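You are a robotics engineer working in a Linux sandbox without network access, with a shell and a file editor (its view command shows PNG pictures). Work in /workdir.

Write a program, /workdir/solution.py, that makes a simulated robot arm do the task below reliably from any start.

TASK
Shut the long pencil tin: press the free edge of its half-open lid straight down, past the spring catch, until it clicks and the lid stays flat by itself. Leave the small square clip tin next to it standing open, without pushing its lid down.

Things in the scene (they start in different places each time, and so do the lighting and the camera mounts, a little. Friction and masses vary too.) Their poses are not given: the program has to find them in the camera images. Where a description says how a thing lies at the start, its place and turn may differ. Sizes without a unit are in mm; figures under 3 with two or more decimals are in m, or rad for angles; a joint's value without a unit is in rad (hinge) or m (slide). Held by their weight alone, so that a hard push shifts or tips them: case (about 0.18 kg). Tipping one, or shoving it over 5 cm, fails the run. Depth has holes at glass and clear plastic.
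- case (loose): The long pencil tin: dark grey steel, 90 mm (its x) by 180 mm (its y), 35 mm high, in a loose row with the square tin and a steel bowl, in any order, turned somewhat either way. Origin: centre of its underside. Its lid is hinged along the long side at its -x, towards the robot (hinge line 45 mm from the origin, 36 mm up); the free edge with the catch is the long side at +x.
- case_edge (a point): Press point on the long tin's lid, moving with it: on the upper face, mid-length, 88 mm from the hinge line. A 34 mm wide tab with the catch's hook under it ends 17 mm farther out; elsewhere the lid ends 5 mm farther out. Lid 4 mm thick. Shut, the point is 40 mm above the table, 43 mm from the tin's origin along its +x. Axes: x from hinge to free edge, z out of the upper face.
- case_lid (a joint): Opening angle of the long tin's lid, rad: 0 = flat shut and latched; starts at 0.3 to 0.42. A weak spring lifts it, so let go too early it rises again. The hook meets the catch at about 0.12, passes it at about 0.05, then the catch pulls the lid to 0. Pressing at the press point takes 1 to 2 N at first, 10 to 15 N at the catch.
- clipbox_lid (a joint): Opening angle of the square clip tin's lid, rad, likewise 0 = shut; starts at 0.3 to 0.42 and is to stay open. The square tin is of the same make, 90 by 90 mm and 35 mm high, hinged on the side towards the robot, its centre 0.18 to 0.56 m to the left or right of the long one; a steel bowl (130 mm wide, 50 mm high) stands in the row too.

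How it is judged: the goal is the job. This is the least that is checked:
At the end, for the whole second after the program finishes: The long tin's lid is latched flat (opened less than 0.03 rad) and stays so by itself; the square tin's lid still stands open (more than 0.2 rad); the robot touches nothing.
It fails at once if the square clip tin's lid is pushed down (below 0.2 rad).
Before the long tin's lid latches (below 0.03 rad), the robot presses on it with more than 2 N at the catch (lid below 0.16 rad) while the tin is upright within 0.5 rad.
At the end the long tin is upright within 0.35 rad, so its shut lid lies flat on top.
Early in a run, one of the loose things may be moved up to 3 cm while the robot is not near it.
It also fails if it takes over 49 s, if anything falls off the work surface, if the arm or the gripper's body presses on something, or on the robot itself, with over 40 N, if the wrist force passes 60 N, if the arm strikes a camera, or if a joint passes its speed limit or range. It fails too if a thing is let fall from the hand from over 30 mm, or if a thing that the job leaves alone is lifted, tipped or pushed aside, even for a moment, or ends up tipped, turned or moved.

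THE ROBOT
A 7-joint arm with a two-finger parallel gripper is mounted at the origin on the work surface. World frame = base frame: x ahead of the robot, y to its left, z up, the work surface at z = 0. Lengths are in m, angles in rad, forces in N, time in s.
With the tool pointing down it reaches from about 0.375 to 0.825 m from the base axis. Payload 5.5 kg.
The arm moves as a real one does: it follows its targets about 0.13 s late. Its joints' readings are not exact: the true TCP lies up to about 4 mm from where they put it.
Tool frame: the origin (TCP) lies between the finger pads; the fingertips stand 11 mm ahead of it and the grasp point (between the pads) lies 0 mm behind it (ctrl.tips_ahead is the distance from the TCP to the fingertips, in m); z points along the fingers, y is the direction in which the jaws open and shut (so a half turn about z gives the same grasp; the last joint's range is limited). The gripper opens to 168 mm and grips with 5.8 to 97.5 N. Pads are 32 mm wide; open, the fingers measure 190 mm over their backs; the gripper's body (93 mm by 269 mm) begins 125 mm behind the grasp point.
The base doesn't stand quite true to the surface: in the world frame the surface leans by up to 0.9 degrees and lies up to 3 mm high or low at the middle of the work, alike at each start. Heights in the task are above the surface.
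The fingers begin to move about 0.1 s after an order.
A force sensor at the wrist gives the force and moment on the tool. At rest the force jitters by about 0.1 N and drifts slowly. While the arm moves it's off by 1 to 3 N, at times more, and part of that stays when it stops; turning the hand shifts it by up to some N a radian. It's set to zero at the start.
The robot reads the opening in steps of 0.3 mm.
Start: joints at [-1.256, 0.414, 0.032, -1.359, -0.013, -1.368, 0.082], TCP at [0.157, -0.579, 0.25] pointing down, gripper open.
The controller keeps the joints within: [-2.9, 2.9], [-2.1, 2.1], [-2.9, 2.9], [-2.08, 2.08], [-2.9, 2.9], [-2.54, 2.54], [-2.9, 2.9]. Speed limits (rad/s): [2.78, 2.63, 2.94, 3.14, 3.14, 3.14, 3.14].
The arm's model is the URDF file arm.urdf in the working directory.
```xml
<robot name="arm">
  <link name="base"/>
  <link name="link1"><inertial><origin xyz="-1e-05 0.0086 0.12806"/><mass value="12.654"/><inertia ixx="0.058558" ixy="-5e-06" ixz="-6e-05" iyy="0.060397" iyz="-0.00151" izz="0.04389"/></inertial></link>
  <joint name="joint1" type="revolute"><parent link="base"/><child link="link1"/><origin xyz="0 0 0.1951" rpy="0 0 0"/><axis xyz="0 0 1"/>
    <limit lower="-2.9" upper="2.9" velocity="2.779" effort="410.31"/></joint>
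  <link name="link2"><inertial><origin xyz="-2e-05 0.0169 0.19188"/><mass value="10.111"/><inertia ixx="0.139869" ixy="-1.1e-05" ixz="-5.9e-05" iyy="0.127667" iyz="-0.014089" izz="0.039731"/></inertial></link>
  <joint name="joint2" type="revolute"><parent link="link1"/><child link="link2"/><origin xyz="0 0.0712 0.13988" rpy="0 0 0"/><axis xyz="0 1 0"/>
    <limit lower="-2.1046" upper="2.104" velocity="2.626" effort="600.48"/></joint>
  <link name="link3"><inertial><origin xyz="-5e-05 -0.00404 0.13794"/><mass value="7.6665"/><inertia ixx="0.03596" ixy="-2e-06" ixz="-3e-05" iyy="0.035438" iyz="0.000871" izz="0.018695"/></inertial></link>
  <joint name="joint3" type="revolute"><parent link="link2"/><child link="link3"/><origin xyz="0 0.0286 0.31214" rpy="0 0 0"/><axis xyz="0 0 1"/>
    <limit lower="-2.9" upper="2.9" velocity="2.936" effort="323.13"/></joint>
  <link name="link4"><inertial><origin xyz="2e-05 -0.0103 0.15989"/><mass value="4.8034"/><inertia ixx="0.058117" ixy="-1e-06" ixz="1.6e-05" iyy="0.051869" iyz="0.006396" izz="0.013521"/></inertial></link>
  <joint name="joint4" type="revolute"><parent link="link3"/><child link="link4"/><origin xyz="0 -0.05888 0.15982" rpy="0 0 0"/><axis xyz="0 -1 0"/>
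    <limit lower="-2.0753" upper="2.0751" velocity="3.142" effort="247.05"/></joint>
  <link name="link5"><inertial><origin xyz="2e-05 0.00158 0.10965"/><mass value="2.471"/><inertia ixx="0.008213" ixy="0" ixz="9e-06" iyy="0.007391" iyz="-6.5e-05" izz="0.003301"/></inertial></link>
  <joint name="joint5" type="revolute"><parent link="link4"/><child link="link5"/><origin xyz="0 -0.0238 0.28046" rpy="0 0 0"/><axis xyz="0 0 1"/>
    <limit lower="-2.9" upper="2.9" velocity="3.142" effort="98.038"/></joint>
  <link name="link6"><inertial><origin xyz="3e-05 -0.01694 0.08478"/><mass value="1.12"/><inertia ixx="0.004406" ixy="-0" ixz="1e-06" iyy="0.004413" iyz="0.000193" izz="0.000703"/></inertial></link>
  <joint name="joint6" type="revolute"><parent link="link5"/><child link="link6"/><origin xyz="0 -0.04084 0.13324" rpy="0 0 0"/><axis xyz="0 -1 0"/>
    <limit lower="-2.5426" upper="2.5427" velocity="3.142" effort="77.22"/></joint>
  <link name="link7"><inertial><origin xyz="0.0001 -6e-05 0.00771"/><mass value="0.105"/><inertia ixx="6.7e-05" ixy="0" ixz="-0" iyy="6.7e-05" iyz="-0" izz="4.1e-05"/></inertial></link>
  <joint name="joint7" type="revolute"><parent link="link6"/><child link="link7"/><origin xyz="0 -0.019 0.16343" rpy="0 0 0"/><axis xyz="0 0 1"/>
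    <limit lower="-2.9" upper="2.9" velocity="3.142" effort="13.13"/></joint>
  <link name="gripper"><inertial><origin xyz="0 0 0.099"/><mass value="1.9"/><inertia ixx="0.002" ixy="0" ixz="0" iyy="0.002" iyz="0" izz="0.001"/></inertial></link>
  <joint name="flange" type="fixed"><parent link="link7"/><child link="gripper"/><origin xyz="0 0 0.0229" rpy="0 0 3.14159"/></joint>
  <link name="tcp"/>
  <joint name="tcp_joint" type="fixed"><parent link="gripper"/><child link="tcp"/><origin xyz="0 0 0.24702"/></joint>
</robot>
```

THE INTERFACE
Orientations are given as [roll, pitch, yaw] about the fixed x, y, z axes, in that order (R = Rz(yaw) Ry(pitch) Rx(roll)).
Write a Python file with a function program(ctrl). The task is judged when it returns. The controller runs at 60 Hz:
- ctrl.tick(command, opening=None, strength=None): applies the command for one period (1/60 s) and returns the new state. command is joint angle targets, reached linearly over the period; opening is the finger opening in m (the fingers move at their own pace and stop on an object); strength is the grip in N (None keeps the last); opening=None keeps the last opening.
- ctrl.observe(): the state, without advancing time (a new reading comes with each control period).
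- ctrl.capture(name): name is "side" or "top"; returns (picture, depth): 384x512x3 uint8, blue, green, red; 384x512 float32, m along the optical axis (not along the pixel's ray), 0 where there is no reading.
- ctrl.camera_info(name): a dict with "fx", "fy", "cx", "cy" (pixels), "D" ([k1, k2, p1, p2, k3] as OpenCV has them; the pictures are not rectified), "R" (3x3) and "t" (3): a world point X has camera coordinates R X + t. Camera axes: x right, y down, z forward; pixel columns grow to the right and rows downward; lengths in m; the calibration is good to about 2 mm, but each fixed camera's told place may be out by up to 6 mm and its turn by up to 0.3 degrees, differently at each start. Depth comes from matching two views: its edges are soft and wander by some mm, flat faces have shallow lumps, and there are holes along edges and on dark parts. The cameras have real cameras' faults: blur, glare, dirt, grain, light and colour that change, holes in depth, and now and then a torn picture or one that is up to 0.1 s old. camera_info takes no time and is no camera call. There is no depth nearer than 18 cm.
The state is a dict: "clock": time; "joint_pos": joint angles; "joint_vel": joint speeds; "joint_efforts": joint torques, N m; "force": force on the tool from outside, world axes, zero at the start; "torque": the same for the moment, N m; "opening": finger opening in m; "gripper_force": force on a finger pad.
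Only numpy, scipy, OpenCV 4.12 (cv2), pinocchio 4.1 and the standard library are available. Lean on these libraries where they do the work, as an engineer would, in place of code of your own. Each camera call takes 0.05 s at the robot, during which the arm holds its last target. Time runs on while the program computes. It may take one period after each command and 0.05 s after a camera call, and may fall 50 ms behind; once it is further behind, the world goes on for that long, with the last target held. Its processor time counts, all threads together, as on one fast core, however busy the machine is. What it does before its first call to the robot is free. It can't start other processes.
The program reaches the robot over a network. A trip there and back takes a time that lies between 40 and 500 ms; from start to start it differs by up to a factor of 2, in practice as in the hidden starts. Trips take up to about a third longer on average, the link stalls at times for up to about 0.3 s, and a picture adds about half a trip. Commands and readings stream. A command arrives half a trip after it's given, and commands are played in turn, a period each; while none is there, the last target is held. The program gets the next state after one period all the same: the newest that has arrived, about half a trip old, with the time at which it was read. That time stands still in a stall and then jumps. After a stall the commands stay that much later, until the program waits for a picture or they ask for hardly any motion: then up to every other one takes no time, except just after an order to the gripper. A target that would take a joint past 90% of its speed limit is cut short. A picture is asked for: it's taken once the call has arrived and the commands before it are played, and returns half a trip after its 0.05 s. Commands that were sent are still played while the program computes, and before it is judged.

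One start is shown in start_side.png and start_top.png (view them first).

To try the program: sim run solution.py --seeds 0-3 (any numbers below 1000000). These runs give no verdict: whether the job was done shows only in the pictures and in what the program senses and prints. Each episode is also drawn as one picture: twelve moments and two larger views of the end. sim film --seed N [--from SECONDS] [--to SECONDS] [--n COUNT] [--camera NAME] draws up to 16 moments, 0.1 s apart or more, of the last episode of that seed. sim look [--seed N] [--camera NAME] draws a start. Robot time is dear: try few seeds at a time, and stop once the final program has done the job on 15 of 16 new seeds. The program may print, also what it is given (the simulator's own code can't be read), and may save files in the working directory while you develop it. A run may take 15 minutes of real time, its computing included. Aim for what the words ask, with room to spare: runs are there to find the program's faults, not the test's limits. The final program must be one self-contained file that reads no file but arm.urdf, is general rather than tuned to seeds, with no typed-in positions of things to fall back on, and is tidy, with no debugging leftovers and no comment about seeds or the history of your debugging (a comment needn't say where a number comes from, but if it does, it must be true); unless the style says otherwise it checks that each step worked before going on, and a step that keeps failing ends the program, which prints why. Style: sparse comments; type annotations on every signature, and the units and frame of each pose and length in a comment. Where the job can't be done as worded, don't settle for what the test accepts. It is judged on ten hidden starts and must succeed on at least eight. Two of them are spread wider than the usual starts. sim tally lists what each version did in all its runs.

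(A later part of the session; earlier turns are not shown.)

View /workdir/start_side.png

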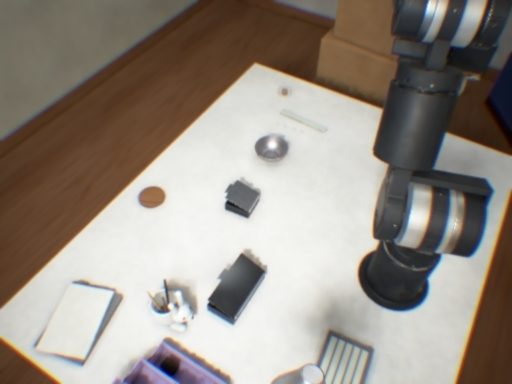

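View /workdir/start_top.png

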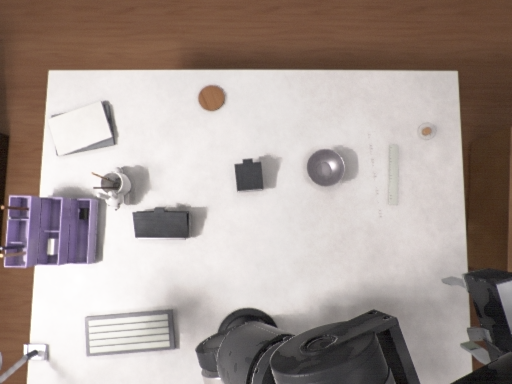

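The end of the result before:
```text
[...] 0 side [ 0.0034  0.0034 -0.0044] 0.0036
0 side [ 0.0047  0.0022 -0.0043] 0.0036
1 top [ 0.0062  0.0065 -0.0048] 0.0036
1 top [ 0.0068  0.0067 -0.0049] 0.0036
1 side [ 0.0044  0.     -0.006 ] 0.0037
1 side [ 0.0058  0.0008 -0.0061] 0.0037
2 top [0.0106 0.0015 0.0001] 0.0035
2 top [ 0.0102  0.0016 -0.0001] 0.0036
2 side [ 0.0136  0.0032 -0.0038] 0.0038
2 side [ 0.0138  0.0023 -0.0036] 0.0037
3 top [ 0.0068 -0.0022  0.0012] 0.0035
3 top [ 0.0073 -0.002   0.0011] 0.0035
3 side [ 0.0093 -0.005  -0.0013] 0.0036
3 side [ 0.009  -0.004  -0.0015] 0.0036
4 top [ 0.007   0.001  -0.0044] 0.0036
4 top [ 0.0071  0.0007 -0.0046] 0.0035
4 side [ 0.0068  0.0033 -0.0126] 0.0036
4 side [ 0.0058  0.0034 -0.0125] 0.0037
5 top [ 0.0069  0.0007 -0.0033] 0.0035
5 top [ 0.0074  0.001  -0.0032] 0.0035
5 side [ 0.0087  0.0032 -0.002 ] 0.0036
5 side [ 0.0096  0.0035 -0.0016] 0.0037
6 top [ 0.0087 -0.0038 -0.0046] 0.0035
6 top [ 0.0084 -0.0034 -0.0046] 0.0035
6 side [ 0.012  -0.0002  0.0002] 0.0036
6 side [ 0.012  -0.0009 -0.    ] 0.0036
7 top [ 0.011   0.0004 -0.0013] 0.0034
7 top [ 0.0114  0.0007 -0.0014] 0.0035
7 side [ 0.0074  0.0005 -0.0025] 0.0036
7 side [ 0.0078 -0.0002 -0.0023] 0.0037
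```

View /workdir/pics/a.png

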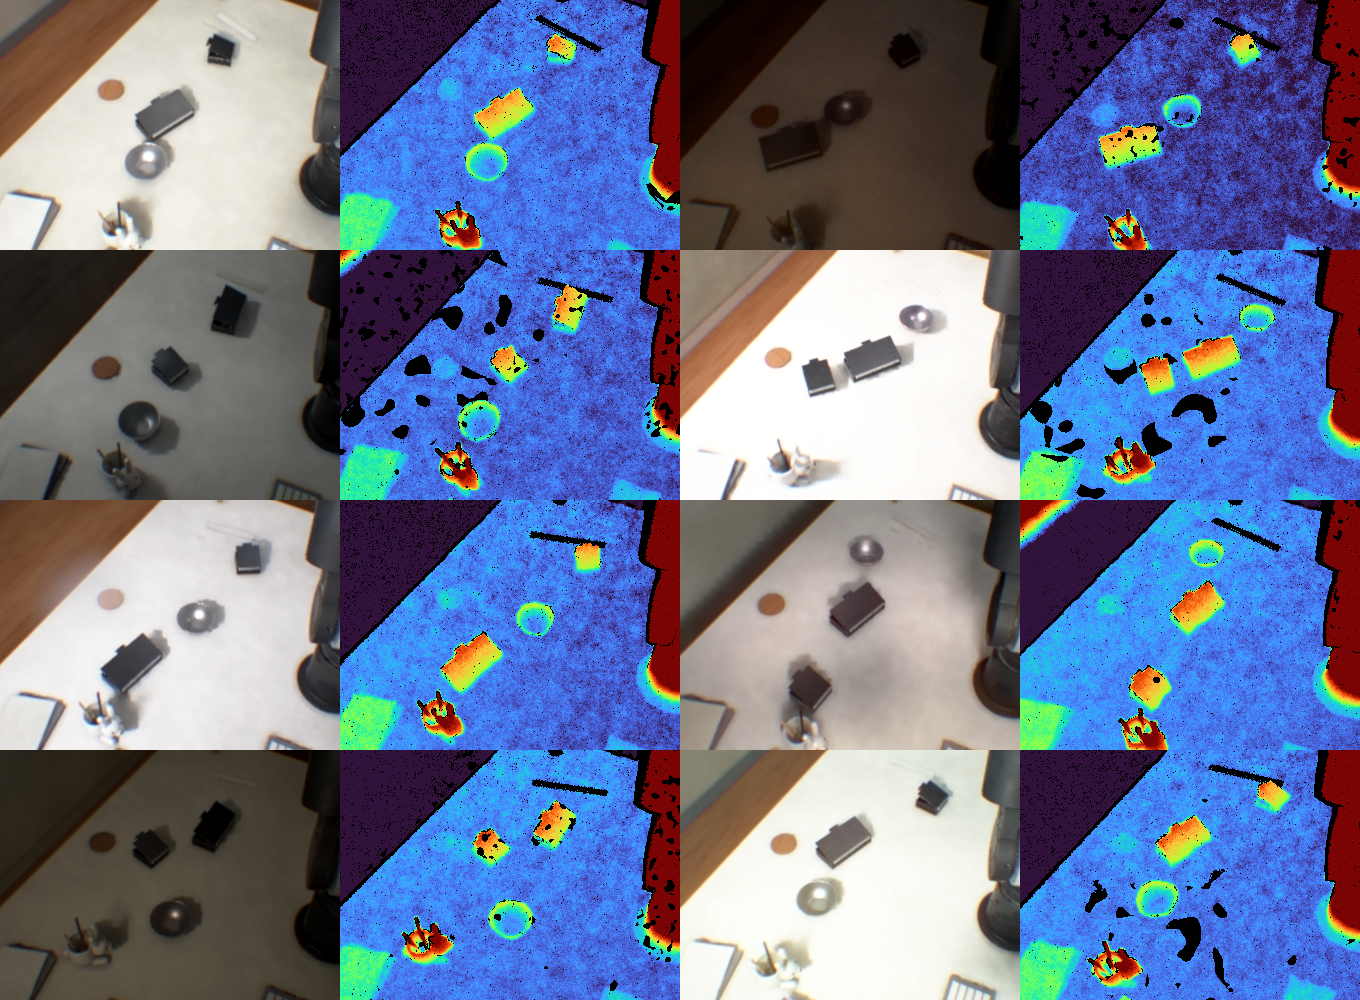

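```bash
cd /workdir; cat > solution.py <<'E'
"""Shut the long pencil tin by pressing the free edge of its lid down with closed fingertips.

Units: m, rad, N, s. Frames: world = robot base; table = world x, y with z above the work
surface; tin = centre of its underside, x from hinge to catch; lid = middle of the hinge line.
"""
from typing import Any, NamedTuple

import cv2
import numpy as np
import pinocchio as pin
from scipy.optimize import least_squares

PERIOD = 1 / 60  # s
LAST_RETRY = 26.0  # s on the robot's clock; a later attempt would not finish in time
PRESS_DEADLINE = 42.0  # s on the robot's clock
CAMERAS = ("top", "side")

LONG, SQUARE = 0.180, 0.090  # m along tin y
WIDTH, HEIGHT = 0.090, 0.035  # m along tin x, z
HINGE = np.array([-0.045, 0.0, 0.036])  # m, tin frame
LID_END, TAB_END, TAB_WIDTH, LID_THICK = 0.093, 0.105, 0.034, 0.004  # m, lid frame
LID_OPEN, LID_AT_CATCH = 0.36, 0.12  # rad
LOOKS_SHUT, LOOKS_OPEN = 0.08, 0.2  # rad, as measured by the cameras
TIN_CEILING = 0.10  # m, table z; anything higher is not part of a tin

# The fingertips' outer edge bears on the lid. It must stay over the tin's footprint despite
# calibration errors, because pressing on the overhanging tab would tip the tin.
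PRESS_RADIUS = 0.079  # m from the hinge along tin x
TIP_HALF = 0.011  # m along tool y, half the thickness of the closed fingers
TRAVEL_HEIGHT, HOVER_HEIGHT = 0.24, 0.14  # m, table z of the fingertips
HEIGHT_DOUBT = 0.011  # m, largest expected error in the fingertips' table z
CREEP_SPEED = 0.003  # m/s along world -z
CATCH_FORCE, MAX_FORCE = 6.0, 28.0  # N


class StepFailed(Exception):
    pass


class Tin(NamedTuple):
    x: float  # m, world
    y: float  # m, world
    yaw: float  # rad about world z
    lid: float  # rad, opening angle

    def point(self, local: np.ndarray) -> np.ndarray:
        """Tin frame to table frame, m."""
        return pin.rpy.rpyToMatrix(0.0, 0.0, self.yaw) @ local + [self.x, self.y, 0.0]


class View:
    """One camera's depth image, expressed in the table frame."""

    def __init__(self, info: dict[str, Any], depths: list[np.ndarray]) -> None:
        stack = np.stack(depths)
        self.depth = stack.sum(0) / np.maximum((stack > 0).sum(0), 1)  # m, camera z
        self.valid = self.depth > 0
        rows, cols = self.depth.shape
        pixels = np.dstack(np.meshgrid(np.arange(cols), np.arange(rows))).astype(np.float32)
        matrix = np.array([[info["fx"], 0, info["cx"]], [0, info["fy"], info["cy"]], [0, 0, 1]])
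        flat = cv2.undistortPoints(pixels.reshape(-1, 1, 2), matrix, np.asarray(info["D"]))
        rotation = np.asarray(info["R"])
        self.rays = np.dstack([flat.reshape(rows, cols, 2), np.ones((rows, cols))]) @ rotation
        self.eye = -rotation.T @ info["t"]  # m, world until levelled below
        self.plane = fit_table((self.eye + self.rays * self.depth[..., None])[self.valid])
        self.eye[2] -= self.table_z(self.eye[0], self.eye[1])
        self.rays[..., 2] -= self.rays[..., :2] @ self.plane[:2]
        self.points = self.eye + self.rays * self.depth[..., None]  # m, table frame

    def table_z(self, x: float, y: float) -> float:
        """World z of the work surface at world x, y, all in m."""
        return float(self.plane @ [x, y, 1.0])


def fit_table(points: np.ndarray) -> np.ndarray:
    """Coefficients of z = a x + b y + c through the surface; points in m, world."""
    x, y, z = points.T
    near = points[(x > 0.25) & (x < 0.85) & (abs(y) < 0.55) & (abs(z) < 0.03)][::7]
    if len(near) < 500:
        raise StepFailed("the work surface is not visible")
    design = np.c_[near[:, :2], np.ones(len(near))]
    return least_squares(lambda c: design @ c - near[:, 2], [0, 0, np.median(near[:, 2])],
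                         loss="cauchy", f_scale=0.005).x


def search_tin(views: list[View], length: float) -> Tin:
    """Rough pose of an open tin (length in m, tin y): a sloping lid with bare table round it."""
    cell = 0.005  # m
    xs, ys = np.arange(0.15, 1.0, cell), np.arange(-0.8, 0.8, cell)  # m, world
    points = np.vstack([view.points[view.valid] for view in views])
    index = np.rint((points[:, :2] - [xs[0], ys[0]]) / cell).astype(int)
    keep = ((index >= 0) & (index < [len(xs), len(ys)])).all(1) & (points[:, 2] < 0.2)
    heights = np.full((len(xs), len(ys)), -np.inf)  # m, table z
    np.maximum.at(heights, tuple(index[keep].T), points[keep, 2])
    seen = np.isfinite(heights).astype(np.float32)
    heights = np.clip(heights, 0, TIN_CEILING).astype(np.float32)
    radius = np.hypot(xs[:, None], ys)
    out_of_reach = (radius < 0.3) | (radius > 0.9)

    dx, dy = np.mgrid[-28:29, -28:29] * cell
    candidates = []
    for yaw in np.arange(-1.4, 1.41, 0.1):
        u, v = np.cos(yaw) * dx + np.sin(yaw) * dy, np.cos(yaw) * dy - np.sin(yaw) * dx
        outside = np.maximum(abs(u) - WIDTH / 2, abs(v) - length / 2)
        weight = ((outside < 0.022) & (abs(outside - 0.002) > 0.005)).astype(float)
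        weight /= weight.sum()
        model = (outside < 0) * (HINGE[2] + LID_THICK + (u - HINGE[0]) * np.tan(LID_OPEN))
        cover = cv2.filter2D(seen, -1, weight)
        cost = (cv2.filter2D(heights**2, -1, weight) - 2 * cv2.filter2D(heights, -1, weight * model)
                + cv2.filter2D(seen, -1, weight * model**2)) / np.maximum(cover, 0.01)
        cost[out_of_reach | (cover < 0.6)] = np.inf
        i, j = np.unravel_index(cost.argmin(), cost.shape)
        candidates.append((cost[i, j], Tin(xs[i], ys[j], yaw, LID_OPEN)))
    return min(candidates)[1]


def render_depth(tin: Tin, length: float, eye: np.ndarray, rays: np.ndarray) -> np.ndarray:
    """Soft-edged depth (m, camera z) of a tin on the table; eye (m) and rays in the table frame."""
    body = pin.rpy.rpyToMatrix(0.0, 0.0, tin.yaw), tin.point(np.zeros(3))
    lid = pin.rpy.rpyToMatrix(0.0, -tin.lid, tin.yaw), tin.point(HINGE)
    boxes = ((body, [-WIDTH / 2, -length / 2, 0], [WIDTH / 2, length / 2, HEIGHT]),
             (lid, [0, -length / 2, 0], [LID_END, length / 2, LID_THICK]),
             (lid, [LID_END, -TAB_WIDTH / 2, 0], [TAB_END, TAB_WIDTH / 2, LID_THICK]))
    directions = rays.reshape(-1, 3).T
    depth = -eye[2] / directions[2]
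    for (rotation, origin), low, high in boxes:
        start, inverse = rotation.T @ (eye - origin), 1 / (rotation.T @ directions + 1e-12)
        a, b = (low - start)[:, None] * inverse, (high - start)[:, None] * inverse
        enter, leave = np.minimum(a, b).max(0), np.maximum(a, b).min(0)
        depth = np.where(enter < leave, np.minimum(depth, enter), depth)
    return cv2.GaussianBlur(depth.reshape(rays.shape[:2]), (0, 0), 1.0)


def fit_tin(view: View, guess: Tin, length: float) -> Tin | None:
    """Refine a tin (length in m, tin y) in one view; None if it is hidden or does not match."""
    towards = guess.point(np.array([0, 0, HEIGHT])) - view.eye
    miss = view.rays[..., :2] * (towards[2] / view.rays[..., 2:]) - towards[:2]
    col, row, cols, rows = cv2.boundingRect(
        (np.linalg.norm(miss, axis=2) < length / 2 + 0.05).astype(np.uint8))
    window = np.s_[row:row + rows, col:col + cols]
    if not view.valid[window].any():
        return None
    rays, depth = view.rays[window].copy(), view.depth[window]
    tall = view.valid[window] & (view.points[window][..., 2] > TIN_CEILING)
    usable = view.valid[window] & (cv2.dilate(tall.astype(np.uint8), np.ones((7, 7))) == 0)
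    if usable.sum() < 200:
        return None
    steps = np.array([0.002, 0.002, 0.025, 0.03])

    def residual(pose: np.ndarray) -> np.ndarray:
        return (render_depth(Tin(*pose), length, view.eye, rays) - depth)[usable]

    def jacobian(pose: np.ndarray) -> np.ndarray:
        return np.stack([residual(pose + step) - residual(pose - step)
                         for step in np.diag(steps)], 1) / (2 * steps)

    tin = Tin(*least_squares(residual, guess, jacobian, x_scale=steps, loss="soft_l1",
                             f_scale=0.01, ftol=1e-4, max_nfev=20).x)
    model = render_depth(tin, length, view.eye, rays)
    on_tin = view.eye[2] + model * rays[..., 2] > 0.03
    visible = usable[on_tin].mean() if on_tin.any() else 0.0
    if visible < 0.45 or (abs(model - depth)[on_tin & usable] < 0.012).mean() < 0.8:
        return None
    return tin


def fit_in_views(views: dict[str, View], guess: Tin, length: float) -> dict[str, Tin]:
    """Fits of a tin (length in m, tin y) from the cameras that see it."""
    fits = {name: fit_tin(view, guess, length) for name, view in views.items()}
    return {name: tin for name, tin in fits.items() if tin is not None}


def mean_tin(fits: dict[str, Tin]) -> Tin:
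    return Tin(*np.mean(list(fits.values()), axis=0))
E
cat > dev/t1.py <<'E'
import sys,time,pickle;sys.path.insert(0,'.')
from solution import *
np.set_printoptions(precision=4,suppress=True,linewidth=200)
for s in range(8):
    d=pickle.load(open(f'data/s{s}.pkl','rb'))
    for L in(LONG,SQUARE):
      for k in range(3):
        t0=time.process_time()
        V={n:View(d['info'][n],[d[n][k][1]]) for n in CAMERAS};t1=time.process_time()
        g=search_tin(list(V.values()),L);t2=time.process_time()
        f=fit_in_views(V,g,L);t3=time.process_time()
        print(s,L,np.array(g),*[(n,np.array(v)) for n,v in f.items()],np.round([t1-t0,t2-t1,t3-t2],2))
E
python3 dev/t1.py
```

```text
0 0.18 [ 0.575  0.065 -0.3    0.36 ] ('top', array([ 0.5756,  0.0635, -0.359 ,  0.284 ])) ('side', array([ 0.567 ,  0.0669, -0.3436,  0.2959])) [0.1  0.42 0.09]
0 0.18 [ 0.575  0.065 -0.4    0.36 ] ('top', array([ 0.5759,  0.0637, -0.3629,  0.2968])) ('side', array([ 0.5661,  0.0673, -0.3704,  0.2931])) [0.08 0.41 0.05]
0 0.18 [ 0.575  0.065 -0.3    0.36 ] ('top', array([ 0.5754,  0.0637, -0.3533,  0.3031])) ('side', array([ 0.5671,  0.0659, -0.3721,  0.2792])) [0.07 0.41 0.06]
0 0.09 [ 0.56  -0.305  0.     0.36 ] ('top', array([ 0.5562, -0.3021,  0.2974,  0.3755])) ('side', array([ 0.5455, -0.2979,  0.2707,  0.3398])) [0.06 0.42 0.04]
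0 0.09 [ 0.555 -0.3    0.4    0.36 ] ('top', array([ 0.5555, -0.3017,  0.3044,  0.3639])) [0.06 0.43 0.05]
0 0.09 [ 0.555 -0.3    0.4    0.36 ] ('top', array([ 0.5553, -0.3022,  0.3037,  0.371 ])) ('side', array([ 0.5463, -0.2987,  0.2739,  0.3244])) [0.06 0.44 0.04]
1 0.18 [ 0.49 -0.25  0.2   0.36] ('top', array([ 0.4863, -0.2449,  0.1764,  0.3696])) ('side', array([ 0.4874, -0.26  ,  0.1766,  0.3636])) [0.06 0.41 0.05]
1 0.18 [ 0.49 -0.25  0.2   0.36] ('top', array([ 0.4861, -0.245 ,  0.1773,  0.3693])) ('side', array([ 0.4874, -0.2602,  0.1475,  0.3455])) [0.06 0.42 0.06]
1 0.18 [ 0.485 -0.25   0.2    0.36 ] ('top', array([ 0.4857, -0.2456,  0.1929,  0.3699])) ('side', array([ 0.4893, -0.2614,  0.1693,  0.364 ])) [0.06 0.41 0.05]
1 0.09 [ 0.555  0.075 -0.2    0.36 ] ('top', array([ 0.5517,  0.0814, -0.2827,  0.3197])) ('side', array([ 0.5564,  0.0704, -0.3297,  0.3339])) [0.06 0.42 0.04]
1 0.09 [ 0.555  0.075 -0.2    0.36 ] ('top', array([ 0.5509,  0.0818, -0.2841,  0.3027])) ('side', array([ 0.5548,  0.0704, -0.3206,  0.3359])) [0.06 0.42 0.04]
1 0.09 [ 0.555  0.075 -0.4    0.36 ] ('top', array([ 0.5519,  0.0824, -0.2985,  0.3263])) ('side', array([ 0.5552,  0.0701, -0.2883,  0.3593])) [0.06 0.4  0.04]
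2 0.18 [ 0.575  0.275 -0.2    0.36 ] ('top', array([ 0.5723,  0.2727, -0.2228,  0.3731])) ('side', array([ 0.5761,  0.2772, -0.1993,  0.3854])) [0.06 0.4  0.05]
2 0.18 [ 0.575  0.275 -0.2    0.36 ] ('top', array([ 0.5718,  0.2723, -0.2056,  0.3504])) ('side', array([ 0.5769,  0.2757, -0.1919,  0.3611])) [0.06 0.39 0.05]
2 0.18 [ 0.575  0.275 -0.2    0.36 ] ('top', array([ 0.5723,  0.2725, -0.2069,  0.3555])) ('side', array([ 0.577 ,  0.2771, -0.2187,  0.3607])) [0.06 0.4  0.05]
2 0.09 [ 0.455 -0.32  -1.1    0.36 ] ('top', array([ 0.4508, -0.3205, -1.0179,  0.3479])) ('side', array([ 0.4574, -0.3158, -1.0329,  0.3454])) [0.06 0.4  0.03]
2 0.09 [ 0.455 -0.32  -1.1    0.36 ] ('top', array([ 0.4507, -0.3201, -1.014 ,  0.3331])) ('side', array([ 0.4577, -0.3175, -1.0496,  0.3507])) [0.06 0.41 0.04]
2 0.09 [ 0.455 -0.325 -0.9    0.36 ] ('top', array([ 0.4506, -0.3208, -0.9926,  0.3433])) ('side', array([ 0.4578, -0.3151, -1.0353,  0.3457])) [0.06 0.41 0.04]
3 0.18 [ 0.5  -0.2   0.    0.36] ('top', array([ 0.4985, -0.1947,  0.0215,  0.3573])) ('side', array([ 0.5018, -0.1949,  0.0376,  0.3569])) [0.06 0.42 0.05]
3 0.18 [ 0.5  -0.2   0.    0.36] ('top', array([ 0.4999, -0.1945,  0.0333,  0.3525])) ('side', array([ 0.5023, -0.1966,  0.0294,  0.3636])) [0.06 0.4  0.08]
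3 0.18 [ 0.5  -0.2   0.    0.36] ('top', array([ 0.4984, -0.1949,  0.0223,  0.3591])) ('side', array([ 0.5012, -0.1937,  0.0222,  0.3613])) [0.06 0.4  0.05]
3 0.09 [ 0.645  0.01  -0.2    0.36 ] ('top', array([ 0.6432,  0.0123, -0.1944,  0.373 ])) ('side', array([ 0.6449,  0.0117, -0.2536,  0.3882])) [0.06 0.4  0.04]
3 0.09 [ 0.645  0.01  -0.2    0.36 ] ('top', array([ 0.6431,  0.0113, -0.1897,  0.3881])) ('side', array([ 0.6457,  0.0111, -0.2199,  0.4031])) [0.05 0.37 0.05]
3 0.09 [ 0.645  0.01  -0.3    0.36 ] ('top', array([ 0.6433,  0.0118, -0.1647,  0.389 ])) ('side', array([ 0.6453,  0.0104, -0.25  ,  0.3727])) [0.05 0.4  0.03]
4 0.18 [ 0.645  0.235 -0.8    0.36 ] ('top', array([ 0.6431,  0.2341, -0.7739,  0.3955])) ('side', array([ 0.6473,  0.2352, -0.771 ,  0.3888])) [0.05 0.37 0.05]
4 0.18 [ 0.65  0.24 -0.8   0.36] ('top', array([ 0.6449,  0.2353, -0.7842,  0.3697])) ('side', array([ 0.6467,  0.2362, -0.7638,  0.3777])) [0.05 0.37 0.07]
4 0.18 [ 0.645  0.235 -0.8    0.36 ] ('top', array([ 0.6428,  0.2342, -0.7743,  0.3624])) ('side', array([ 0.6471,  0.2354, -0.7611,  0.393 ])) [0.05 0.35 0.06]
4 0.09 [ 0.505 -0.315 -0.5    0.36 ] ('top', array([ 0.4991, -0.314 , -0.5246,  0.3993])) ('side', array([ 0.5062, -0.3155, -0.5147,  0.408 ])) [0.05 0.35 0.04]
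4 0.09 [ 0.5  -0.32 -0.5   0.36] ('top', array([ 0.4986, -0.314 , -0.5249,  0.4007])) ('side', array([ 0.506 , -0.3176, -0.4359,  0.4175])) [0.05 0.37 0.04]
4 0.09 [ 0.5  -0.32 -0.5   0.36] ('top', array([ 0.4987, -0.3136, -0.5101,  0.3869])) ('side', array([ 0.5059, -0.3171, -0.4963,  0.4053])) [0.05 0.36 0.04]
5 0.18 [ 0.505 -0.015 -0.6    0.36 ] ('top', array([ 0.5053, -0.0127, -0.631 ,  0.3817])) ('side', array([ 0.5078, -0.0114, -0.6411,  0.4001])) [0.05 0.36 0.05]
5 0.18 [ 0.505 -0.015 -0.6    0.36 ] ('top', array([ 0.5055, -0.0121, -0.6423,  0.381 ])) ('side', array([ 0.5077, -0.0112, -0.627 ,  0.4143])) [0.05 0.34 0.04]
5 0.18 [ 0.51 -0.01 -0.6   0.36] ('top', array([ 0.5054, -0.0125, -0.6408,  0.3751])) ('side', array([ 0.5086, -0.0101, -0.6355,  0.3854])) [0.05 0.36 0.05]
5 0.09 [ 0.63  0.14 -0.7   0.36] ('top', array([ 0.6279,  0.139 , -0.7673,  0.3874])) ('side', array([ 0.6284,  0.1409, -0.7522,  0.412 ])) [0.05 0.37 0.05]
5 0.09 [ 0.63  0.14 -0.7   0.36] ('top', array([ 0.627 ,  0.1389, -0.7478,  0.3672])) ('side', array([ 0.629 ,  0.1411, -0.7372,  0.4313])) [0.05 0.37 0.03]
5 0.09 [ 0.635  0.14  -0.7    0.36 ] ('top', array([ 0.627 ,  0.1385, -0.7563,  0.3545])) ('side', array([ 0.6284,  0.1419, -0.7615,  0.4197])) [0.05 0.36 0.03]
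6 0.18 [ 0.54  0.   -0.3   0.36] ('top', array([ 0.5354, -0.0045, -0.238 ,  0.3781])) ('side', array([ 0.5413,  0.0002, -0.2547,  0.4037])) [0.05 0.34 0.03]
6 0.18 [ 0.54  -0.005 -0.2    0.36 ] ('top', array([ 0.5371, -0.0045, -0.2526,  0.3899])) ('side', array([ 0.5413, -0.0008, -0.2601,  0.3888])) [0.05 0.34 0.04]
6 0.18 [ 0.54  -0.005 -0.3    0.36 ] ('top', array([ 0.5365, -0.0037, -0.2524,  0.3783])) ('side', array([ 0.5404, -0.0003, -0.229 ,  0.3896])) [0.05 0.34 0.04]
6 0.09 [ 0.51  0.32 -0.2   0.36] ('top', array([ 0.5042,  0.3217, -0.1055,  0.3879])) ('side', array([ 0.5078,  0.3257, -0.0874,  0.3711])) [0.05 0.34 0.03]
6 0.09 [ 0.51   0.325 -0.1    0.36 ] ('top', array([ 0.5053,  0.3208, -0.1054,  0.3843])) ('side', array([ 0.5086,  0.3269, -0.1026,  0.3538])) [0.05 0.34 0.03]
6 0.09 [ 0.51  0.32 -0.2   0.36] ('top', array([ 0.5054,  0.3228, -0.0958,  0.357 ])) ('side', array([ 0.5078,  0.3259, -0.1088,  0.3649])) [0.05 0.35 0.04]
7 0.18 [ 0.61  0.   -0.3   0.36] ('top', array([ 0.6045, -0.0003, -0.3252,  0.3311])) ('side', array([ 0.6102,  0.003 , -0.3053,  0.3619])) [0.05 0.36 0.05]
7 0.18 [ 0.605  0.    -0.3    0.36 ] ('top', array([ 0.6035, -0.0006, -0.3198,  0.335 ])) ('side', array([ 0.6097,  0.0047, -0.3283,  0.3393])) [0.05 0.38 0.05]
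7 0.18 [ 0.61  0.   -0.3   0.36] ('top', array([ 0.6042, -0.0003, -0.3256,  0.3381])) ('side', array([ 0.61  ,  0.004 , -0.3246,  0.3711])) [0.06 0.37 0.04]
7 0.09 [ 0.425 -0.34   0.     0.36 ] ('top', array([ 0.4198, -0.337 , -0.1063,  0.3349])) ('side', array([ 0.4253, -0.3345, -0.1236,  0.34  ])) [0.06 0.38 0.04]
7 0.09 [ 0.425 -0.335  0.     0.36 ] ('top', array([ 0.4194, -0.3365, -0.0974,  0.363 ])) ('side', array([ 0.4242, -0.3337, -0.1138,  0.36  ])) [0.06 0.35 0.03]
7 0.09 [ 0.425 -0.34   0.     0.36 ] ('top', array([ 0.4199, -0.3367, -0.0851,  0.3533])) ('side', array([ 0.426 , -0.3334, -0.1202,  0.3759])) [0.05 0.36 0.04]
```

```bash
cd /workdir; grep -c "class Arm" solution.py; sed -i 's/np.arange(-1.4, 1.41, 0.1)/np.linspace(-1.6, 1.6, 27)/; s/< 0.012).mean() < 0.8/< 0.015).mean() < 0.78/' solution.py; cat >> solution.py <<'E'


class Arm:
    """Moves the fingertips, with the tool pointing down."""

    def __init__(self, ctrl: Any) -> None:
        self.ctrl = ctrl
        self.model = pin.buildModelFromUrdf("arm.urdf")
        self.data = self.model.createData()
        self.frame = self.model.getFrameId("tcp")
        self.state = ctrl.observe()
        self.home = np.array(self.state["joint_pos"])  # rad
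        self.target = self.home.copy()  # rad

    def pose(self, joints: np.ndarray) -> tuple[np.ndarray, np.ndarray]:
        """Fingertip position (m) and tool rotation, world, for joint angles in rad."""
        pin.framesForwardKinematics(self.model, self.data, np.asarray(joints))
        tool = self.data.oMf[self.frame]
        return tool.act(np.array([0, 0, self.ctrl.tips_ahead])), tool.rotation.copy()

    def tips(self) -> np.ndarray:
        """Last reported fingertip position, m, world."""
        return self.pose(self.state["joint_pos"])[0]

    def solve(self, tips: np.ndarray, rotation: np.ndarray, seed: np.ndarray) -> np.ndarray:
        """Joints (rad) near seed for fingertips (m, world); the tool leans at the end of reach."""
        def residual(joints: np.ndarray) -> np.ndarray:
            position, actual = self.pose(joints)
            return np.concatenate([position - tips, 0.03 * pin.log3(actual @ rotation.T),
                                   0.001 * (joints - seed), 0.01 * (joints - seed)[2:3]])

        limit = self.model.upperPositionLimit - 0.04
        joints = least_squares(residual, np.clip(seed, -limit, limit), bounds=(-limit, limit),
                               gtol=1e-11).x
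        if np.linalg.norm(self.pose(joints)[0] - tips) > 0.002:
            raise StepFailed(f"cannot reach {tips.round(3)}")
        return joints

    def line(self, goal: np.ndarray, rotation: np.ndarray) -> CubicSpline:
        """Joints (rad) over 0..1 along a straight fingertip path to goal (m, world)."""
        knots = [self.target]
        for tips in np.linspace(self.pose(self.target)[0], goal, 6)[1:]:
            knots.append(self.solve(tips, rotation, knots[-1]))
        return CubicSpline(np.linspace(0, 1, len(knots)), knots)

    def tick(self, joints: np.ndarray) -> None:
        """Send joint targets (rad) for one period, fingers shut."""
        self.target = joints
        self.state = self.ctrl.tick(joints)

    def follow(self, path: CubicSpline, duration: float) -> None:
        for t in np.linspace(0, 1, int(duration / PERIOD) + 1)[1:]:
            self.tick(path(t**3 * (10 - 15 * t + 6 * t**2)))

    def move_joints(self, goal: np.ndarray) -> None:
        """Move to joint angles in rad."""
        self.follow(CubicSpline([0, 1], [self.target, goal]), 0.5 + abs(goal - self.target).max())

    def move_straight(self, goal: np.ndarray, rotation: np.ndarray, speed: float) -> None:
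        """Move the fingertips to goal (m, world) at a mean speed in m/s."""
        distance = np.linalg.norm(goal - self.pose(self.target)[0])
        self.follow(self.line(goal, rotation), 0.2 + distance / speed)

    def settle(self) -> None:
        for _ in range(int(2.5 / PERIOD)):
            self.tick(self.target)
            if abs(self.state["joint_pos"] - self.target).max() < 0.003 and \
                    abs(self.state["joint_vel"]).max() < 0.01:
                return
        raise StepFailed("the arm did not reach its target")

    def resting_force(self) -> float:
        """Mean wrist force along world z, N."""
        samples = []
        for _ in range(10):
            self.tick(self.target)
            samples.append(self.state["force"][2])
        return float(np.mean(samples))


def look(ctrl: Any, frames: int) -> dict[str, View]:
    depths = {name: [ctrl.capture(name)[1] for _ in range(frames)] for name in CAMERAS}
    return {name: View(ctrl.camera_info(name), depths[name]) for name in CAMERAS}
E
sed -i 's/^from scipy.optimize/from scipy.interpolate import CubicSpline\nfrom scipy.optimize/' solution.py
cp solution.py dev/exp.py; cat >> dev/exp.py <<'E'

import pickle
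def program(ctrl):
    arm=Arm(ctrl); ctrl.tick(arm.target,0.0,60.0)
    V=look(ctrl,1); fits=fit_in_views(V,search_tin(list(V.values()),LONG),LONG); tin=mean_tin(fits); print(fits)
    p=tin.point(np.array([HINGE[0]+PRESS_RADIUS-TIP_HALF,0,0])); p[2]=np.mean([v.table_z(p[0],p[1]) for v in V.values()])
    up=np.array([0,0,1.]); print(p)
    b=np.arctan2(p[1],p[0]); opts=[]
    R0=arm.pose(arm.home)[1]; y0=np.arctan2(R0[1,0],R0[0,0])
    for s in(1,-1):
        yaw=tin.yaw+s*np.pi/2; seed=arm.home.copy(); seed[0]=b
        seed[6]=(seed[6]-(yaw-y0-(b-arm.home[0]))+np.pi)%(2*np.pi)-np.pi
        opts.append((abs(seed[6]),pin.rpy.rpyToMatrix(np.pi,0,yaw),seed))
    _,R,seed=min(opts,key=lambda o:o[0])
    q=arm.solve(p+up*TRAVEL_HEIGHT,R,seed); print(seed,q)
    arm.move_joints(q); arm.move_straight(p+up*HOVER_HEIGHT,R,.15)
    caps={n:ctrl.capture(n) for n in CAMERAS}
    print(fit_in_views({n:View(ctrl.camera_info(n),[caps[n][1]]) for n in CAMERAS},tin,LONG))
    log=[]; t0=arm.tick
    def tk(j):
        t0(j); log.append([arm.state['clock'],arm.pose(j)[0][2]-p[2],*(arm.tips()-p),*arm.state['force'],*arm.state['torque'],arm.state['opening'],abs(arm.state['joint_pos']-j).max()])
    arm.tick=tk
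    arm.move_straight(p+up*.095,R,.06)
    for _ in range(50): arm.tick(arm.target)
    f0=arm.resting_force()
    arm.move_straight(p+up*.061,R,.025)
    path=arm.line(p+up*.029,R)
    for s in np.linspace(0,1,int(.032/.003*60)):
        arm.tick(path(s))
        if arm.state['force'][2]-f0>22: break
    arm.move_straight(p+up*.1,R,.05)
    arm.move_straight(p+up*TRAVEL_HEIGHT,R,.2)
    arm.tick=t0
    arm.move_joints(arm.home)
    print(fit_in_views(look(ctrl,1),tin._replace(lid=.15),LONG))
    pickle.dump((np.array(log),caps,tin),open('data/e_%d.pkl'%(tin.x*1000),'wb'))
E
sim run dev/exp.py --seeds 0-1; ls data
```

```text
0
seed 0: ran (20.82 s, 0.77 s of it while the program computed)
  peaks (forces smoothed over 0.04 s; joint_speed as a share of its limit): {'wrist_N': 23.15, 'joint_speed': 0.5}
  printed:
    {'top': Tin(x=np.float64(0.5755924299228459), y=np.float64(0.06467385984982203), yaw=np.float64(-0.363263490247573), lid=np.float64(0.2906237300567811)), 'side': Tin(x=np.float64(0.5667427287154718), y=np.float64(0.0671703805638548), yaw=np.float64(-0.36316890951280484), lid=np.float64(0.28142727605710505))}
    [ 0.59266704  0.05775062 -0.00099039]
    [ 0.09713528  0.41456672  0.03215626 -1.35974976 -0.01312374 -1.36840028
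     -1.07835813] [ 0.14671356  0.40417777  0.03228314 -1.37251892 -0.01286627 -1.3651341
     -1.02860759]
    {'top': Tin(x=np.float64(0.5784159838598871), y=np.float64(0.06406005187653799), yaw=np.float64(-0.4011032283435194), lid=np.float64(0.2883830529101335)), 'side': Tin(x=np.float64(0.5663244660754907), y=np.float64(0.0659546935400665), yaw=np.float64(-0.3638844292228226), lid=np.float64(0.28119094457758687))}
    {'top': Tin(x=np.float64(0.5701997290508031), y=np.float64(0.06512745765858233), yaw=np.float64(-0.3643914418469019), lid=np.float64(0.07218056922140868)), 'side': Tin(x=np.float64(0.5622573364659091), y=np.float64(0.0684413544587336), yaw=np.float64(-0.35587014007537715), lid=np.float64(0.06298803919347638))}
seed 1: ran (18.68 s, 0.72 s of it while the program computed)
  peaks (forces smoothed over 0.04 s; joint_speed as a share of its limit): {'wrist_N': 24.82, 'joint_speed': 0.4}
  printed:
    {'top': Tin(x=np.float64(0.48561702521952804), y=np.float64(-0.24507057772332855), yaw=np.float64(0.1754641583877386), lid=np.float64(0.3637273601458765)), 'side': Tin(x=np.float64(0.4881309560140901), y=np.float64(-0.26124373643567406), yaw=np.float64(0.16378296460448205), lid=np.float64(0.36300304275442846))}
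    [ 0.5095439  -0.2492745  -0.00648845]
    [-0.45497924  0.41456837  0.03215376 -1.35975154 -0.01312324 -1.36839554
      0.97827787] [-0.40305424  0.34795779  0.03194665 -1.46686901 -0.01107116 -1.32722567
      1.03076934]
    {'side': Tin(x=np.float64(0.4870465587598408), y=np.float64(-0.2595334300410295), yaw=np.float64(0.1589327662816238), lid=np.float64(0.37708046277816387))}
    {'top': Tin(x=np.float64(0.4817309984662938), y=np.float64(-0.24524033728314992), yaw=np.float64(0.19663587865378307), lid=np.float64(0.22355027800728672)), 'side': Tin(x=np.float64(0.48251875690671825), y=np.float64(-0.25992528627147216), yaw=np.float64(0.17818455691812773), lid=np.float64(0.2188011343661447))}
seed 0 drawn, picture: /workdir/pics/film_10_0.png
seed 1 drawn, picture: /workdir/pics/film_10_1.png
2 run
e_486.pkl
e_571.pkl
s0.pkl
s1.pkl
s2.pkl
s3.pkl
s4.pkl
s5.pkl
s6.pkl
s7.pkl
```

View /workdir/pics/film_10_1.png

```bash
cd /workdir; cat > dev/pl.py <<'E'
import pickle,sys,numpy as np
np.set_printoptions(precision=2,suppress=True,linewidth=200,threshold=100000)
for f in sys.argv[1:]:
    L=pickle.load(open(f,'rb'))[0].copy();L[:,1:5]*=1000;L[:,11:]*=1000;print(f);print(L[::12])
E
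python3 dev/pl.py data/e_*.pkl
```

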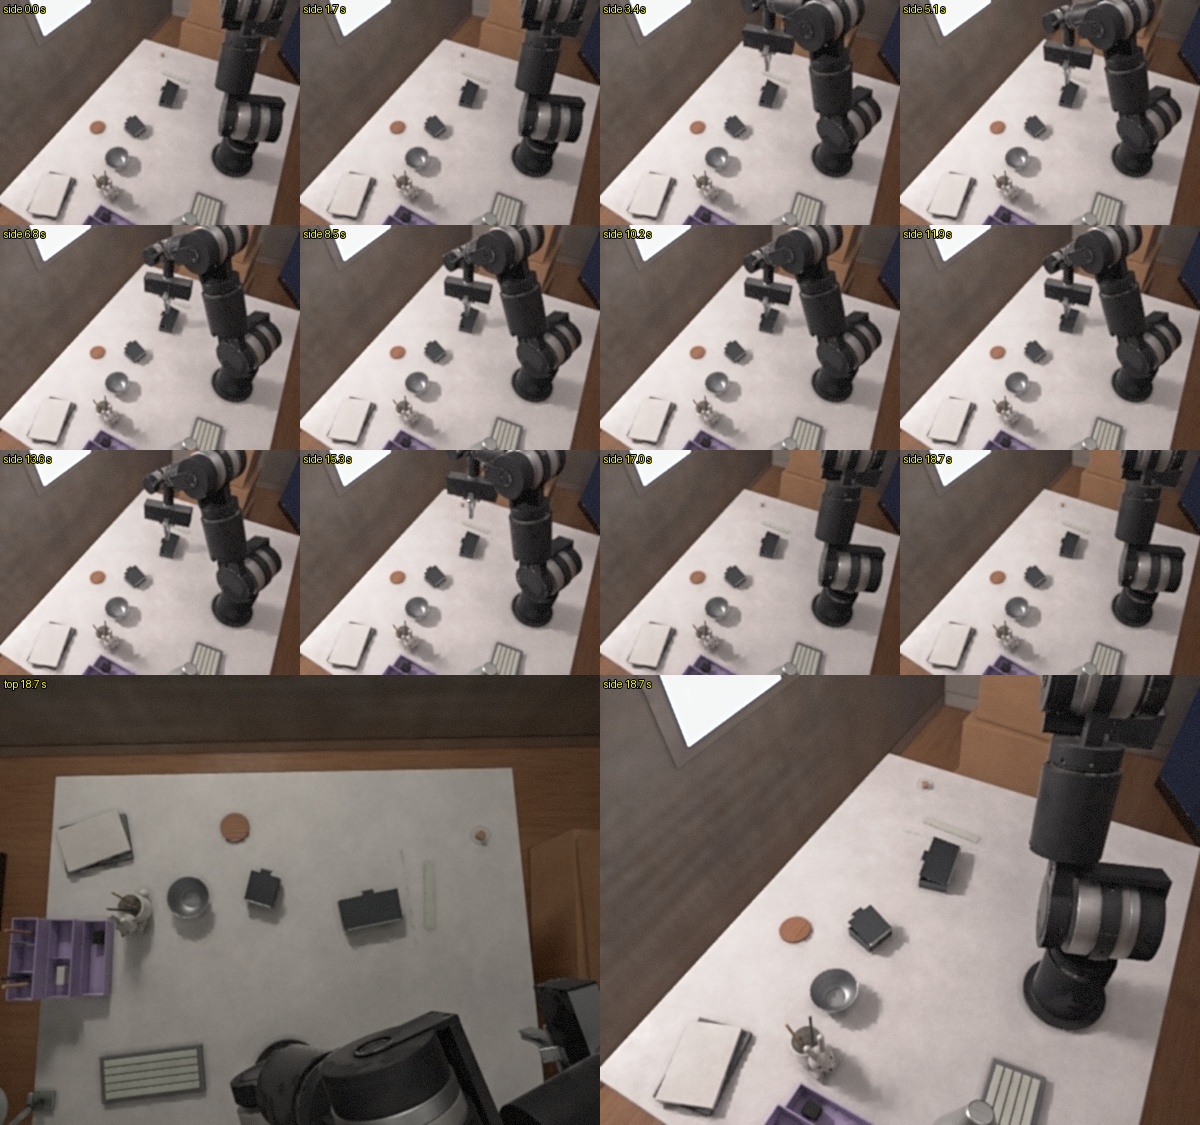

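```text
Traceback (most recent call last):
  File "/workdir/dev/pl.py", line 4, in <module>
    L=pickle.load(open(f,'rb'))[0].copy();L[:,1:5]*=1000;L[:,11:]*=1000;print(f);print(L[::12])
      ~~~~~~~~~~~^^^^^^^^^^^^^^
ModuleNotFoundError: No module named 'program'
```

```bash
cd /workdir; sed -i '1a sys.path.insert(0,"."); import solution; sys.modules["program"]=solution' dev/pl.py; python3 dev/pl.py data/e_*.pkl
```

```text
data/e_486.pkl
[[  5.02 140.     0.2    0.31 140.    -0.14  -0.04   0.09   0.01  -0.01   0.     0.6    0.53]
 [  5.21 136.32  -0.03   0.03 139.95   0.03  -0.06   0.11  -0.01  -0.    -0.01   0.6    8.13]
 [  5.41 122.63  -0.06  -0.02 139.96  -0.03  -0.04   0.09  -0.    -0.02   0.01   0.6   38.22]
 [  5.61 105.64   0.06  -0.05 138.93  -0.28   0.3    0.19   0.     0.01   0.     0.6   72.56]
 [  5.82  96.     0.4   -0.28 131.21  -0.43   0.09   0.01   0.02  -0.03   0.01   0.6   75.27]
 [  6.02  95.    -0.33   0.05 114.17  -0.12   0.69  -0.15   0.01  -0.03  -0.     0.6   42.4 ]
 [  6.22  95.    -0.7    0.21  99.4   -0.21   0.64   0.08  -0.    -0.     0.     0.6   11.71]
 [  6.39  95.    -0.35   0.06  95.01  -0.25   0.17  -0.2    0.    -0.02  -0.     0.6    1.23]
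 [  6.59  95.     0.08  -0.13  94.97   0.04   0.03  -0.08   0.    -0.01  -0.     0.6    0.28]
 [  6.82  95.     0.09  -0.13  94.97   0.     0.05  -0.04   0.01   0.     0.01   0.6    0.28]
 [  7.    94.97  -0.11  -0.05  94.86  -0.08   0.11   0.     0.01  -0.     0.01   0.6    0.21]
 [  7.21  93.68  -0.19  -0.02  94.81   0.06  -0.17   0.13   0.    -0.01  -0.     0.6    2.82]
 [  7.39  89.41  -0.19  -0.02  94.81   0.01  -0.07   0.03   0.01  -0.01   0.01   0.6   12.06]
 [  7.6   82.4    0.16  -0.15  94.59   0.1    0.06   0.07   0.02  -0.01  -0.     0.6   25.36]
 [  7.82  74.26   0.39  -0.18  91.27  -0.47   0.26   1.23   0.02  -0.01  -0.     0.6   34.59]
 [  8.02  67.09  -0.02  -0.11  84.28  -0.27   0.5    0.77   0.01  -0.01  -0.     0.6   36.6 ]
 [  8.21  62.55  -0.32   0.02  77.15  -0.23   0.61  -0.62   0.03   0.     0.02   0.6   31.94]
 [  8.41  61.05   0.19  -0.18  70.31   1.07   0.03   1.65   0.05  -0.21   0.01   0.6   19.26]
 [  8.57  60.7   -0.    -0.11  65.24   0.74   0.22   1.24   0.03  -0.29  -0.01   0.6    9.75]
 [  8.8   60.1   -0.04  -0.09  61.53   0.84   0.2    1.41   0.06  -0.3   -0.01   0.6    3.17]
 [  8.99  59.5    0.04  -0.11  60.96   0.78   0.81   1.76   0.19  -0.27   0.02   0.6    2.87]
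 [  9.21  58.9    0.06  -0.11  60.45   0.8    0.18   2.     0.08  -0.29   0.01   0.6    3.04]
 [  9.42  58.3    0.03  -0.09  59.88   0.87   0.22   1.8    0.03  -0.32   0.     0.6    3.22]
 [  9.61  57.69  -0.06  -0.15  59.27   0.85   0.38   1.91   0.07  -0.32  -0.01   0.6    3.33]
 [  9.81  57.09  -0.04  -0.14  58.68   1.04   0.07   2.13   0.05  -0.31  -0.     0.6    3.33]
 [  9.98  56.49  -0.04  -0.13  58.15   0.95   0.39   1.86   0.04  -0.3   -0.01   0.6    3.48]
 [ 10.17  55.89  -0.04  -0.12  57.6    0.9    0.2    2.32   0.04  -0.32   0.01   0.6    3.59]
 [ 10.42  55.29  -0.04  -0.1   56.84   1.08   0.27   1.89   0.04  -0.32   0.     0.6    3.28]
 [ 10.57  54.69  -0.04  -0.08  56.39   1.04   0.18   1.72   0.05  -0.32   0.     0.6    3.59]
 [ 10.8   54.09  -0.03  -0.07  55.68   0.85   0.19   1.91   0.02  -0.32   0.02   0.6    3.38]
 [ 11.02  53.49  -0.11  -0.13  55.03   0.96   0.4    2.15   0.11  -0.3   -0.     0.6    3.36]
 [ 11.19  52.89  -0.07  -0.13  54.51   0.99   0.52   2.11   0.09  -0.3   -0.     0.6    3.45]
 [ 11.42  52.29  -0.04  -0.13  53.84   1.12   0.24   1.88   0.06  -0.31  -0.01   0.6    3.26]
 [ 11.61  51.69  -0.03  -0.12  53.27   0.84   0.1    2.01   0.04  -0.34   0.01   0.6    3.3 ]
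 [ 11.79  51.08  -0.03  -0.1   52.71   1.18   0.01   1.9    0.03  -0.33   0.     0.6    3.41]
 [ 12.    50.48   0.03  -0.11  52.24   0.57   0.53   7.56   0.3   -0.17  -0.01   0.6    3.65]
 [ 12.22  49.88   0.1   -0.13  52.    -0.94   2.36  15.82   0.7    0.17   0.02   0.6    4.33]
 [ 12.4   49.28   0.16  -0.14  51.71  -1.94   3.25  21.69   1.04   0.37   0.03   0.6    4.9 ]
 [ 12.61  50.65   0.25  -0.15  51.23  -1.64   4.15  17.16   1.16   0.3    0.03   0.6    0.83]
 [ 12.78  58.86   0.32  -0.15  50.7   -0.89   4.73  19.15   1.33  -0.     0.04   0.6   17.76]
 [ 12.98  73.29   0.4   -0.17  50.19   0.6    3.44  16.01   0.96  -0.3    0.02   0.6   49.76]
 [ 13.22  88.28  -0.77   0.24  50.75   1.28  -0.17   0.11   0.01  -0.06  -0.     0.6   78.59]
 [ 13.42  97.76  -2.24   0.45  63.52  -0.37  -0.58  -0.83  -0.02  -0.02  -0.     0.6   68.77]
 [ 13.62 100.    -0.02  -0.89  82.39  -0.27  -0.38   0.11  -0.    -0.01   0.     0.6   39.35]
 [ 13.78 108.51   0.15  -0.85  93.32  -0.13  -0.31   0.54   0.02   0.01   0.     0.6   34.57]
 [ 14.   150.84  -0.01  -0.34  99.31   0.09  -0.09   0.3    0.01  -0.02   0.01   0.6  113.26]
 [ 14.22 206.67  -1.38   0.42 102.83  -0.24  -0.43  -1.39   0.02  -0.02  -0.01   0.6  226.  ]
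 [ 14.38 237.51  -1.09   0.33 121.69  -0.23  -0.17  -0.77  -0.    -0.01  -0.     0.6  255.1 ]]
data/e_571.pkl
[[  5.32 140.    -0.02   0.28 139.97  -1.59  -2.52   0.08  -0.09   0.03   0.04   0.6    0.29]
 [  5.5  136.32  -0.02   0.27 139.98  -1.59  -2.47  -0.2   -0.08   0.04   0.03   0.6    7.97]
 [  5.7  122.63  -0.02   0.27 139.97  -1.64  -2.26   0.02  -0.07   0.03   0.03   0.6   37.32]
 [  5.86 105.64   0.39   0.33 138.05  -1.31  -2.48   0.59  -0.07   0.03   0.02   0.6   68.06]
 [  6.11  96.     0.2    0.31 123.9   -1.16  -2.21   0.68  -0.05   0.02   0.03   0.6   58.51]
 [  6.32  95.    -0.57   0.22 105.77  -2.17  -3.03   0.19  -0.08   0.05   0.02   0.6   24.39]
 [  6.5   95.    -0.65   0.22  96.31  -1.92  -2.38  -0.63  -0.06   0.05   0.04   0.6    4.91]
 [  6.71  95.     0.13   0.33  95.04  -1.47  -2.26  -0.09  -0.07   0.01   0.02   0.6    0.4 ]
 [  6.91  95.     0.22  -0.26  95.08  -1.67  -2.15  -0.02  -0.06   0.03   0.04   0.6    0.34]
 [  7.1   95.    -0.03  -0.36  94.94  -1.45  -2.03   0.13  -0.07   0.04   0.03   0.6    0.37]
 [  7.32  94.97  -0.08  -0.36  94.91  -1.49  -2.29  -0.04  -0.06   0.04   0.03   0.6    0.37]
 [  7.48  93.68  -0.08  -0.37  94.91  -1.33  -2.11  -0.01  -0.06   0.04   0.03   0.6    2.74]
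 [  7.72  89.41  -0.08  -0.37  94.91  -1.22  -2.15   0.08  -0.06   0.03   0.02   0.6   11.72]
 [  7.9   82.4    0.35  -0.27  94.26  -1.42  -1.96   0.38  -0.07   0.03   0.03   0.6   23.26]
 [  8.08  74.26   0.21  -0.26  90.54  -1.19  -1.93   0.27  -0.06   0.03   0.03   0.6   32.96]
 [  8.26  67.09   0.05  -0.36  85.37  -0.8   -2.67   0.22  -0.08   0.02   0.02   0.6   37.84]
 [  8.52  62.55  -0.09  -0.36  75.15  -1.75  -1.88  -0.09  -0.07   0.04   0.02   0.6   26.3 ]
 [  8.71  61.05  -0.13  -0.36  68.24  -1.31  -2.98   0.42  -0.07   0.05   0.03   0.6   15.29]
 [  8.9   60.7   -0.01  -0.37  63.42  -0.81  -3.     1.27  -0.18  -0.18   0.02   0.6    5.76]
 [  9.12  60.1    0.23  -0.37  61.34  -0.82  -2.98   1.4   -0.16  -0.19   0.04   0.6    2.2 ]
 [  9.29  59.5    0.26  -0.36  61.09  -0.46  -3.     1.52  -0.21  -0.18   0.03   0.6    2.71]
 [  9.45  58.9    0.18  -0.36  60.56  -0.59  -2.59   1.62  -0.11  -0.19   0.03   0.6    3.  ]
 [  9.7   58.3    0.04  -0.36  59.69  -0.62  -2.78   1.68  -0.13  -0.2    0.03   0.6    2.83]
 [  9.87  57.69   0.04  -0.35  59.25  -0.71  -2.88   1.48  -0.16  -0.2    0.05   0.6    3.13]
 [ 10.09  57.09   0.02  -0.34  58.56  -0.65  -2.81   1.91  -0.15  -0.2    0.04   0.6    2.98]
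 [ 10.31  56.49   0.02  -0.32  57.9   -0.59  -3.04   1.59  -0.16  -0.18   0.03   0.6    2.87]
 [ 10.52  55.89   0.01  -0.31  57.27  -0.58  -2.69   1.72  -0.15  -0.19   0.03   0.6    2.82]
 [ 10.68  55.29   0.01  -0.3   56.77  -0.33  -2.68   1.98  -0.16  -0.2    0.02   0.6    3.02]
 [ 10.9   54.69   0.01  -0.28  56.12  -0.41  -2.66   2.    -0.15  -0.22   0.02   0.6    2.92]
 [ 11.11  54.09   0.08  -0.33  55.51  -0.58  -2.42   1.64  -0.05  -0.24   0.04   0.6    2.78]
 [ 11.3   53.49  -0.06  -0.17  54.91  -0.95  -3.16   1.87  -0.23  -0.15   0.02   0.6    3.02]
 [ 11.51  52.89  -0.06  -0.06  54.28  -0.96  -2.51   1.39  -0.08  -0.11   0.03   0.6    2.93]
 [ 11.7   52.29   0.03  -0.05  53.73  -0.8   -3.02   1.68  -0.2   -0.16   0.03   0.6    2.89]
 [ 11.83  51.69   0.04  -0.04  53.34  -0.71  -2.87   1.71  -0.18  -0.19   0.02   0.6    3.28]
 [ 12.12  51.08   0.02  -0.02  52.48  -0.28  -2.7    1.78  -0.16  -0.21   0.04   0.6    2.78]
 [ 12.29  50.48   0.01  -0.01  51.95  -0.65  -2.62   1.83  -0.15  -0.21   0.03   0.6    2.94]
 [ 12.49  49.88  -0.01   0.01  51.34  -0.57  -2.39   2.11  -0.16  -0.21   0.03   0.6    2.95]
 [ 12.72  49.28  -0.02   0.02  50.66  -0.62  -2.61   1.7   -0.15  -0.23   0.04   0.6    2.8 ]
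 [ 12.88  48.68   0.02  -0.02  50.17  -0.46  -2.01   2.11   0.01  -0.22   0.03   0.6    2.96]
 [ 13.11  48.08  -0.    -0.02  49.49  -0.3   -2.4    1.93  -0.12  -0.23   0.01   0.6    2.86]
 [ 13.28  47.48  -0.02  -0.01  48.96  -0.58  -2.89   1.98  -0.15  -0.22   0.01   0.6    3.02]
 [ 13.52  46.88   0.01  -0.04  48.29  -1.06  -1.64   4.09   0.08  -0.14   0.05   0.6    2.83]
 [ 13.66  46.28   0.07  -0.04  48.08  -1.91  -2.26   8.39   0.01   0.15   0.04   0.6    3.58]
 [ 13.91  45.68   0.15  -0.06  47.76  -3.79  -1.8   14.41   0.1    0.57   0.05   0.6    4.  ]
 [ 14.09  45.08   0.21  -0.06  47.5   -4.68  -2.46  15.71  -0.13   0.79   0.06   0.6    4.66]
 [ 14.31  45.17   0.31  -0.1   46.85  -4.69  -2.24  22.21  -0.03   0.76   0.03   0.6    2.88]
 [ 14.47  50.17   0.37  -0.12  46.39  -4.14  -2.51  21.52  -0.1    0.62   0.03   0.6    8.33]
 [ 14.71  62.1    0.43  -0.14  45.84  -2.82  -2.85  19.11  -0.2    0.3    0.04   0.6   33.93]
 [ 14.87  77.68   0.43  -0.14  45.84  -2.83  -2.68  18.23  -0.2    0.27   0.03   0.6   66.17]
 [ 15.1   91.37  -2.96  -0.97  54.46  -1.86  -1.47   0.06  -0.06   0.04   0.03   0.6   70.08]
 [ 15.28  98.76   0.15  -0.84  72.41  -1.12  -1.98   0.01  -0.08   0.01   0.02   0.6   55.27]
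 [ 15.5  100.01   0.44  -0.35  89.1   -1.12  -2.75   0.74  -0.07   0.05   0.01   0.6   24.4 ]
 [ 15.71 113.16   0.27  -0.14  97.95  -0.86  -2.21   0.85  -0.07   0.01   0.01   0.6   32.93]
 [ 15.89 160.31  -0.13  -0.11  99.81  -1.09  -2.35  -0.34  -0.06   0.02   0.03   0.6  129.19]
 [ 16.11 214.35  -1.26  -0.24 110.57  -0.95  -2.43  -1.29  -0.07   0.01   0.03   0.6  221.9 ]
 [ 16.28 239.04  -1.22  -0.28 145.52  -1.02  -3.47  -1.48  -0.08   0.04   0.03   0.6  202.31]]
```

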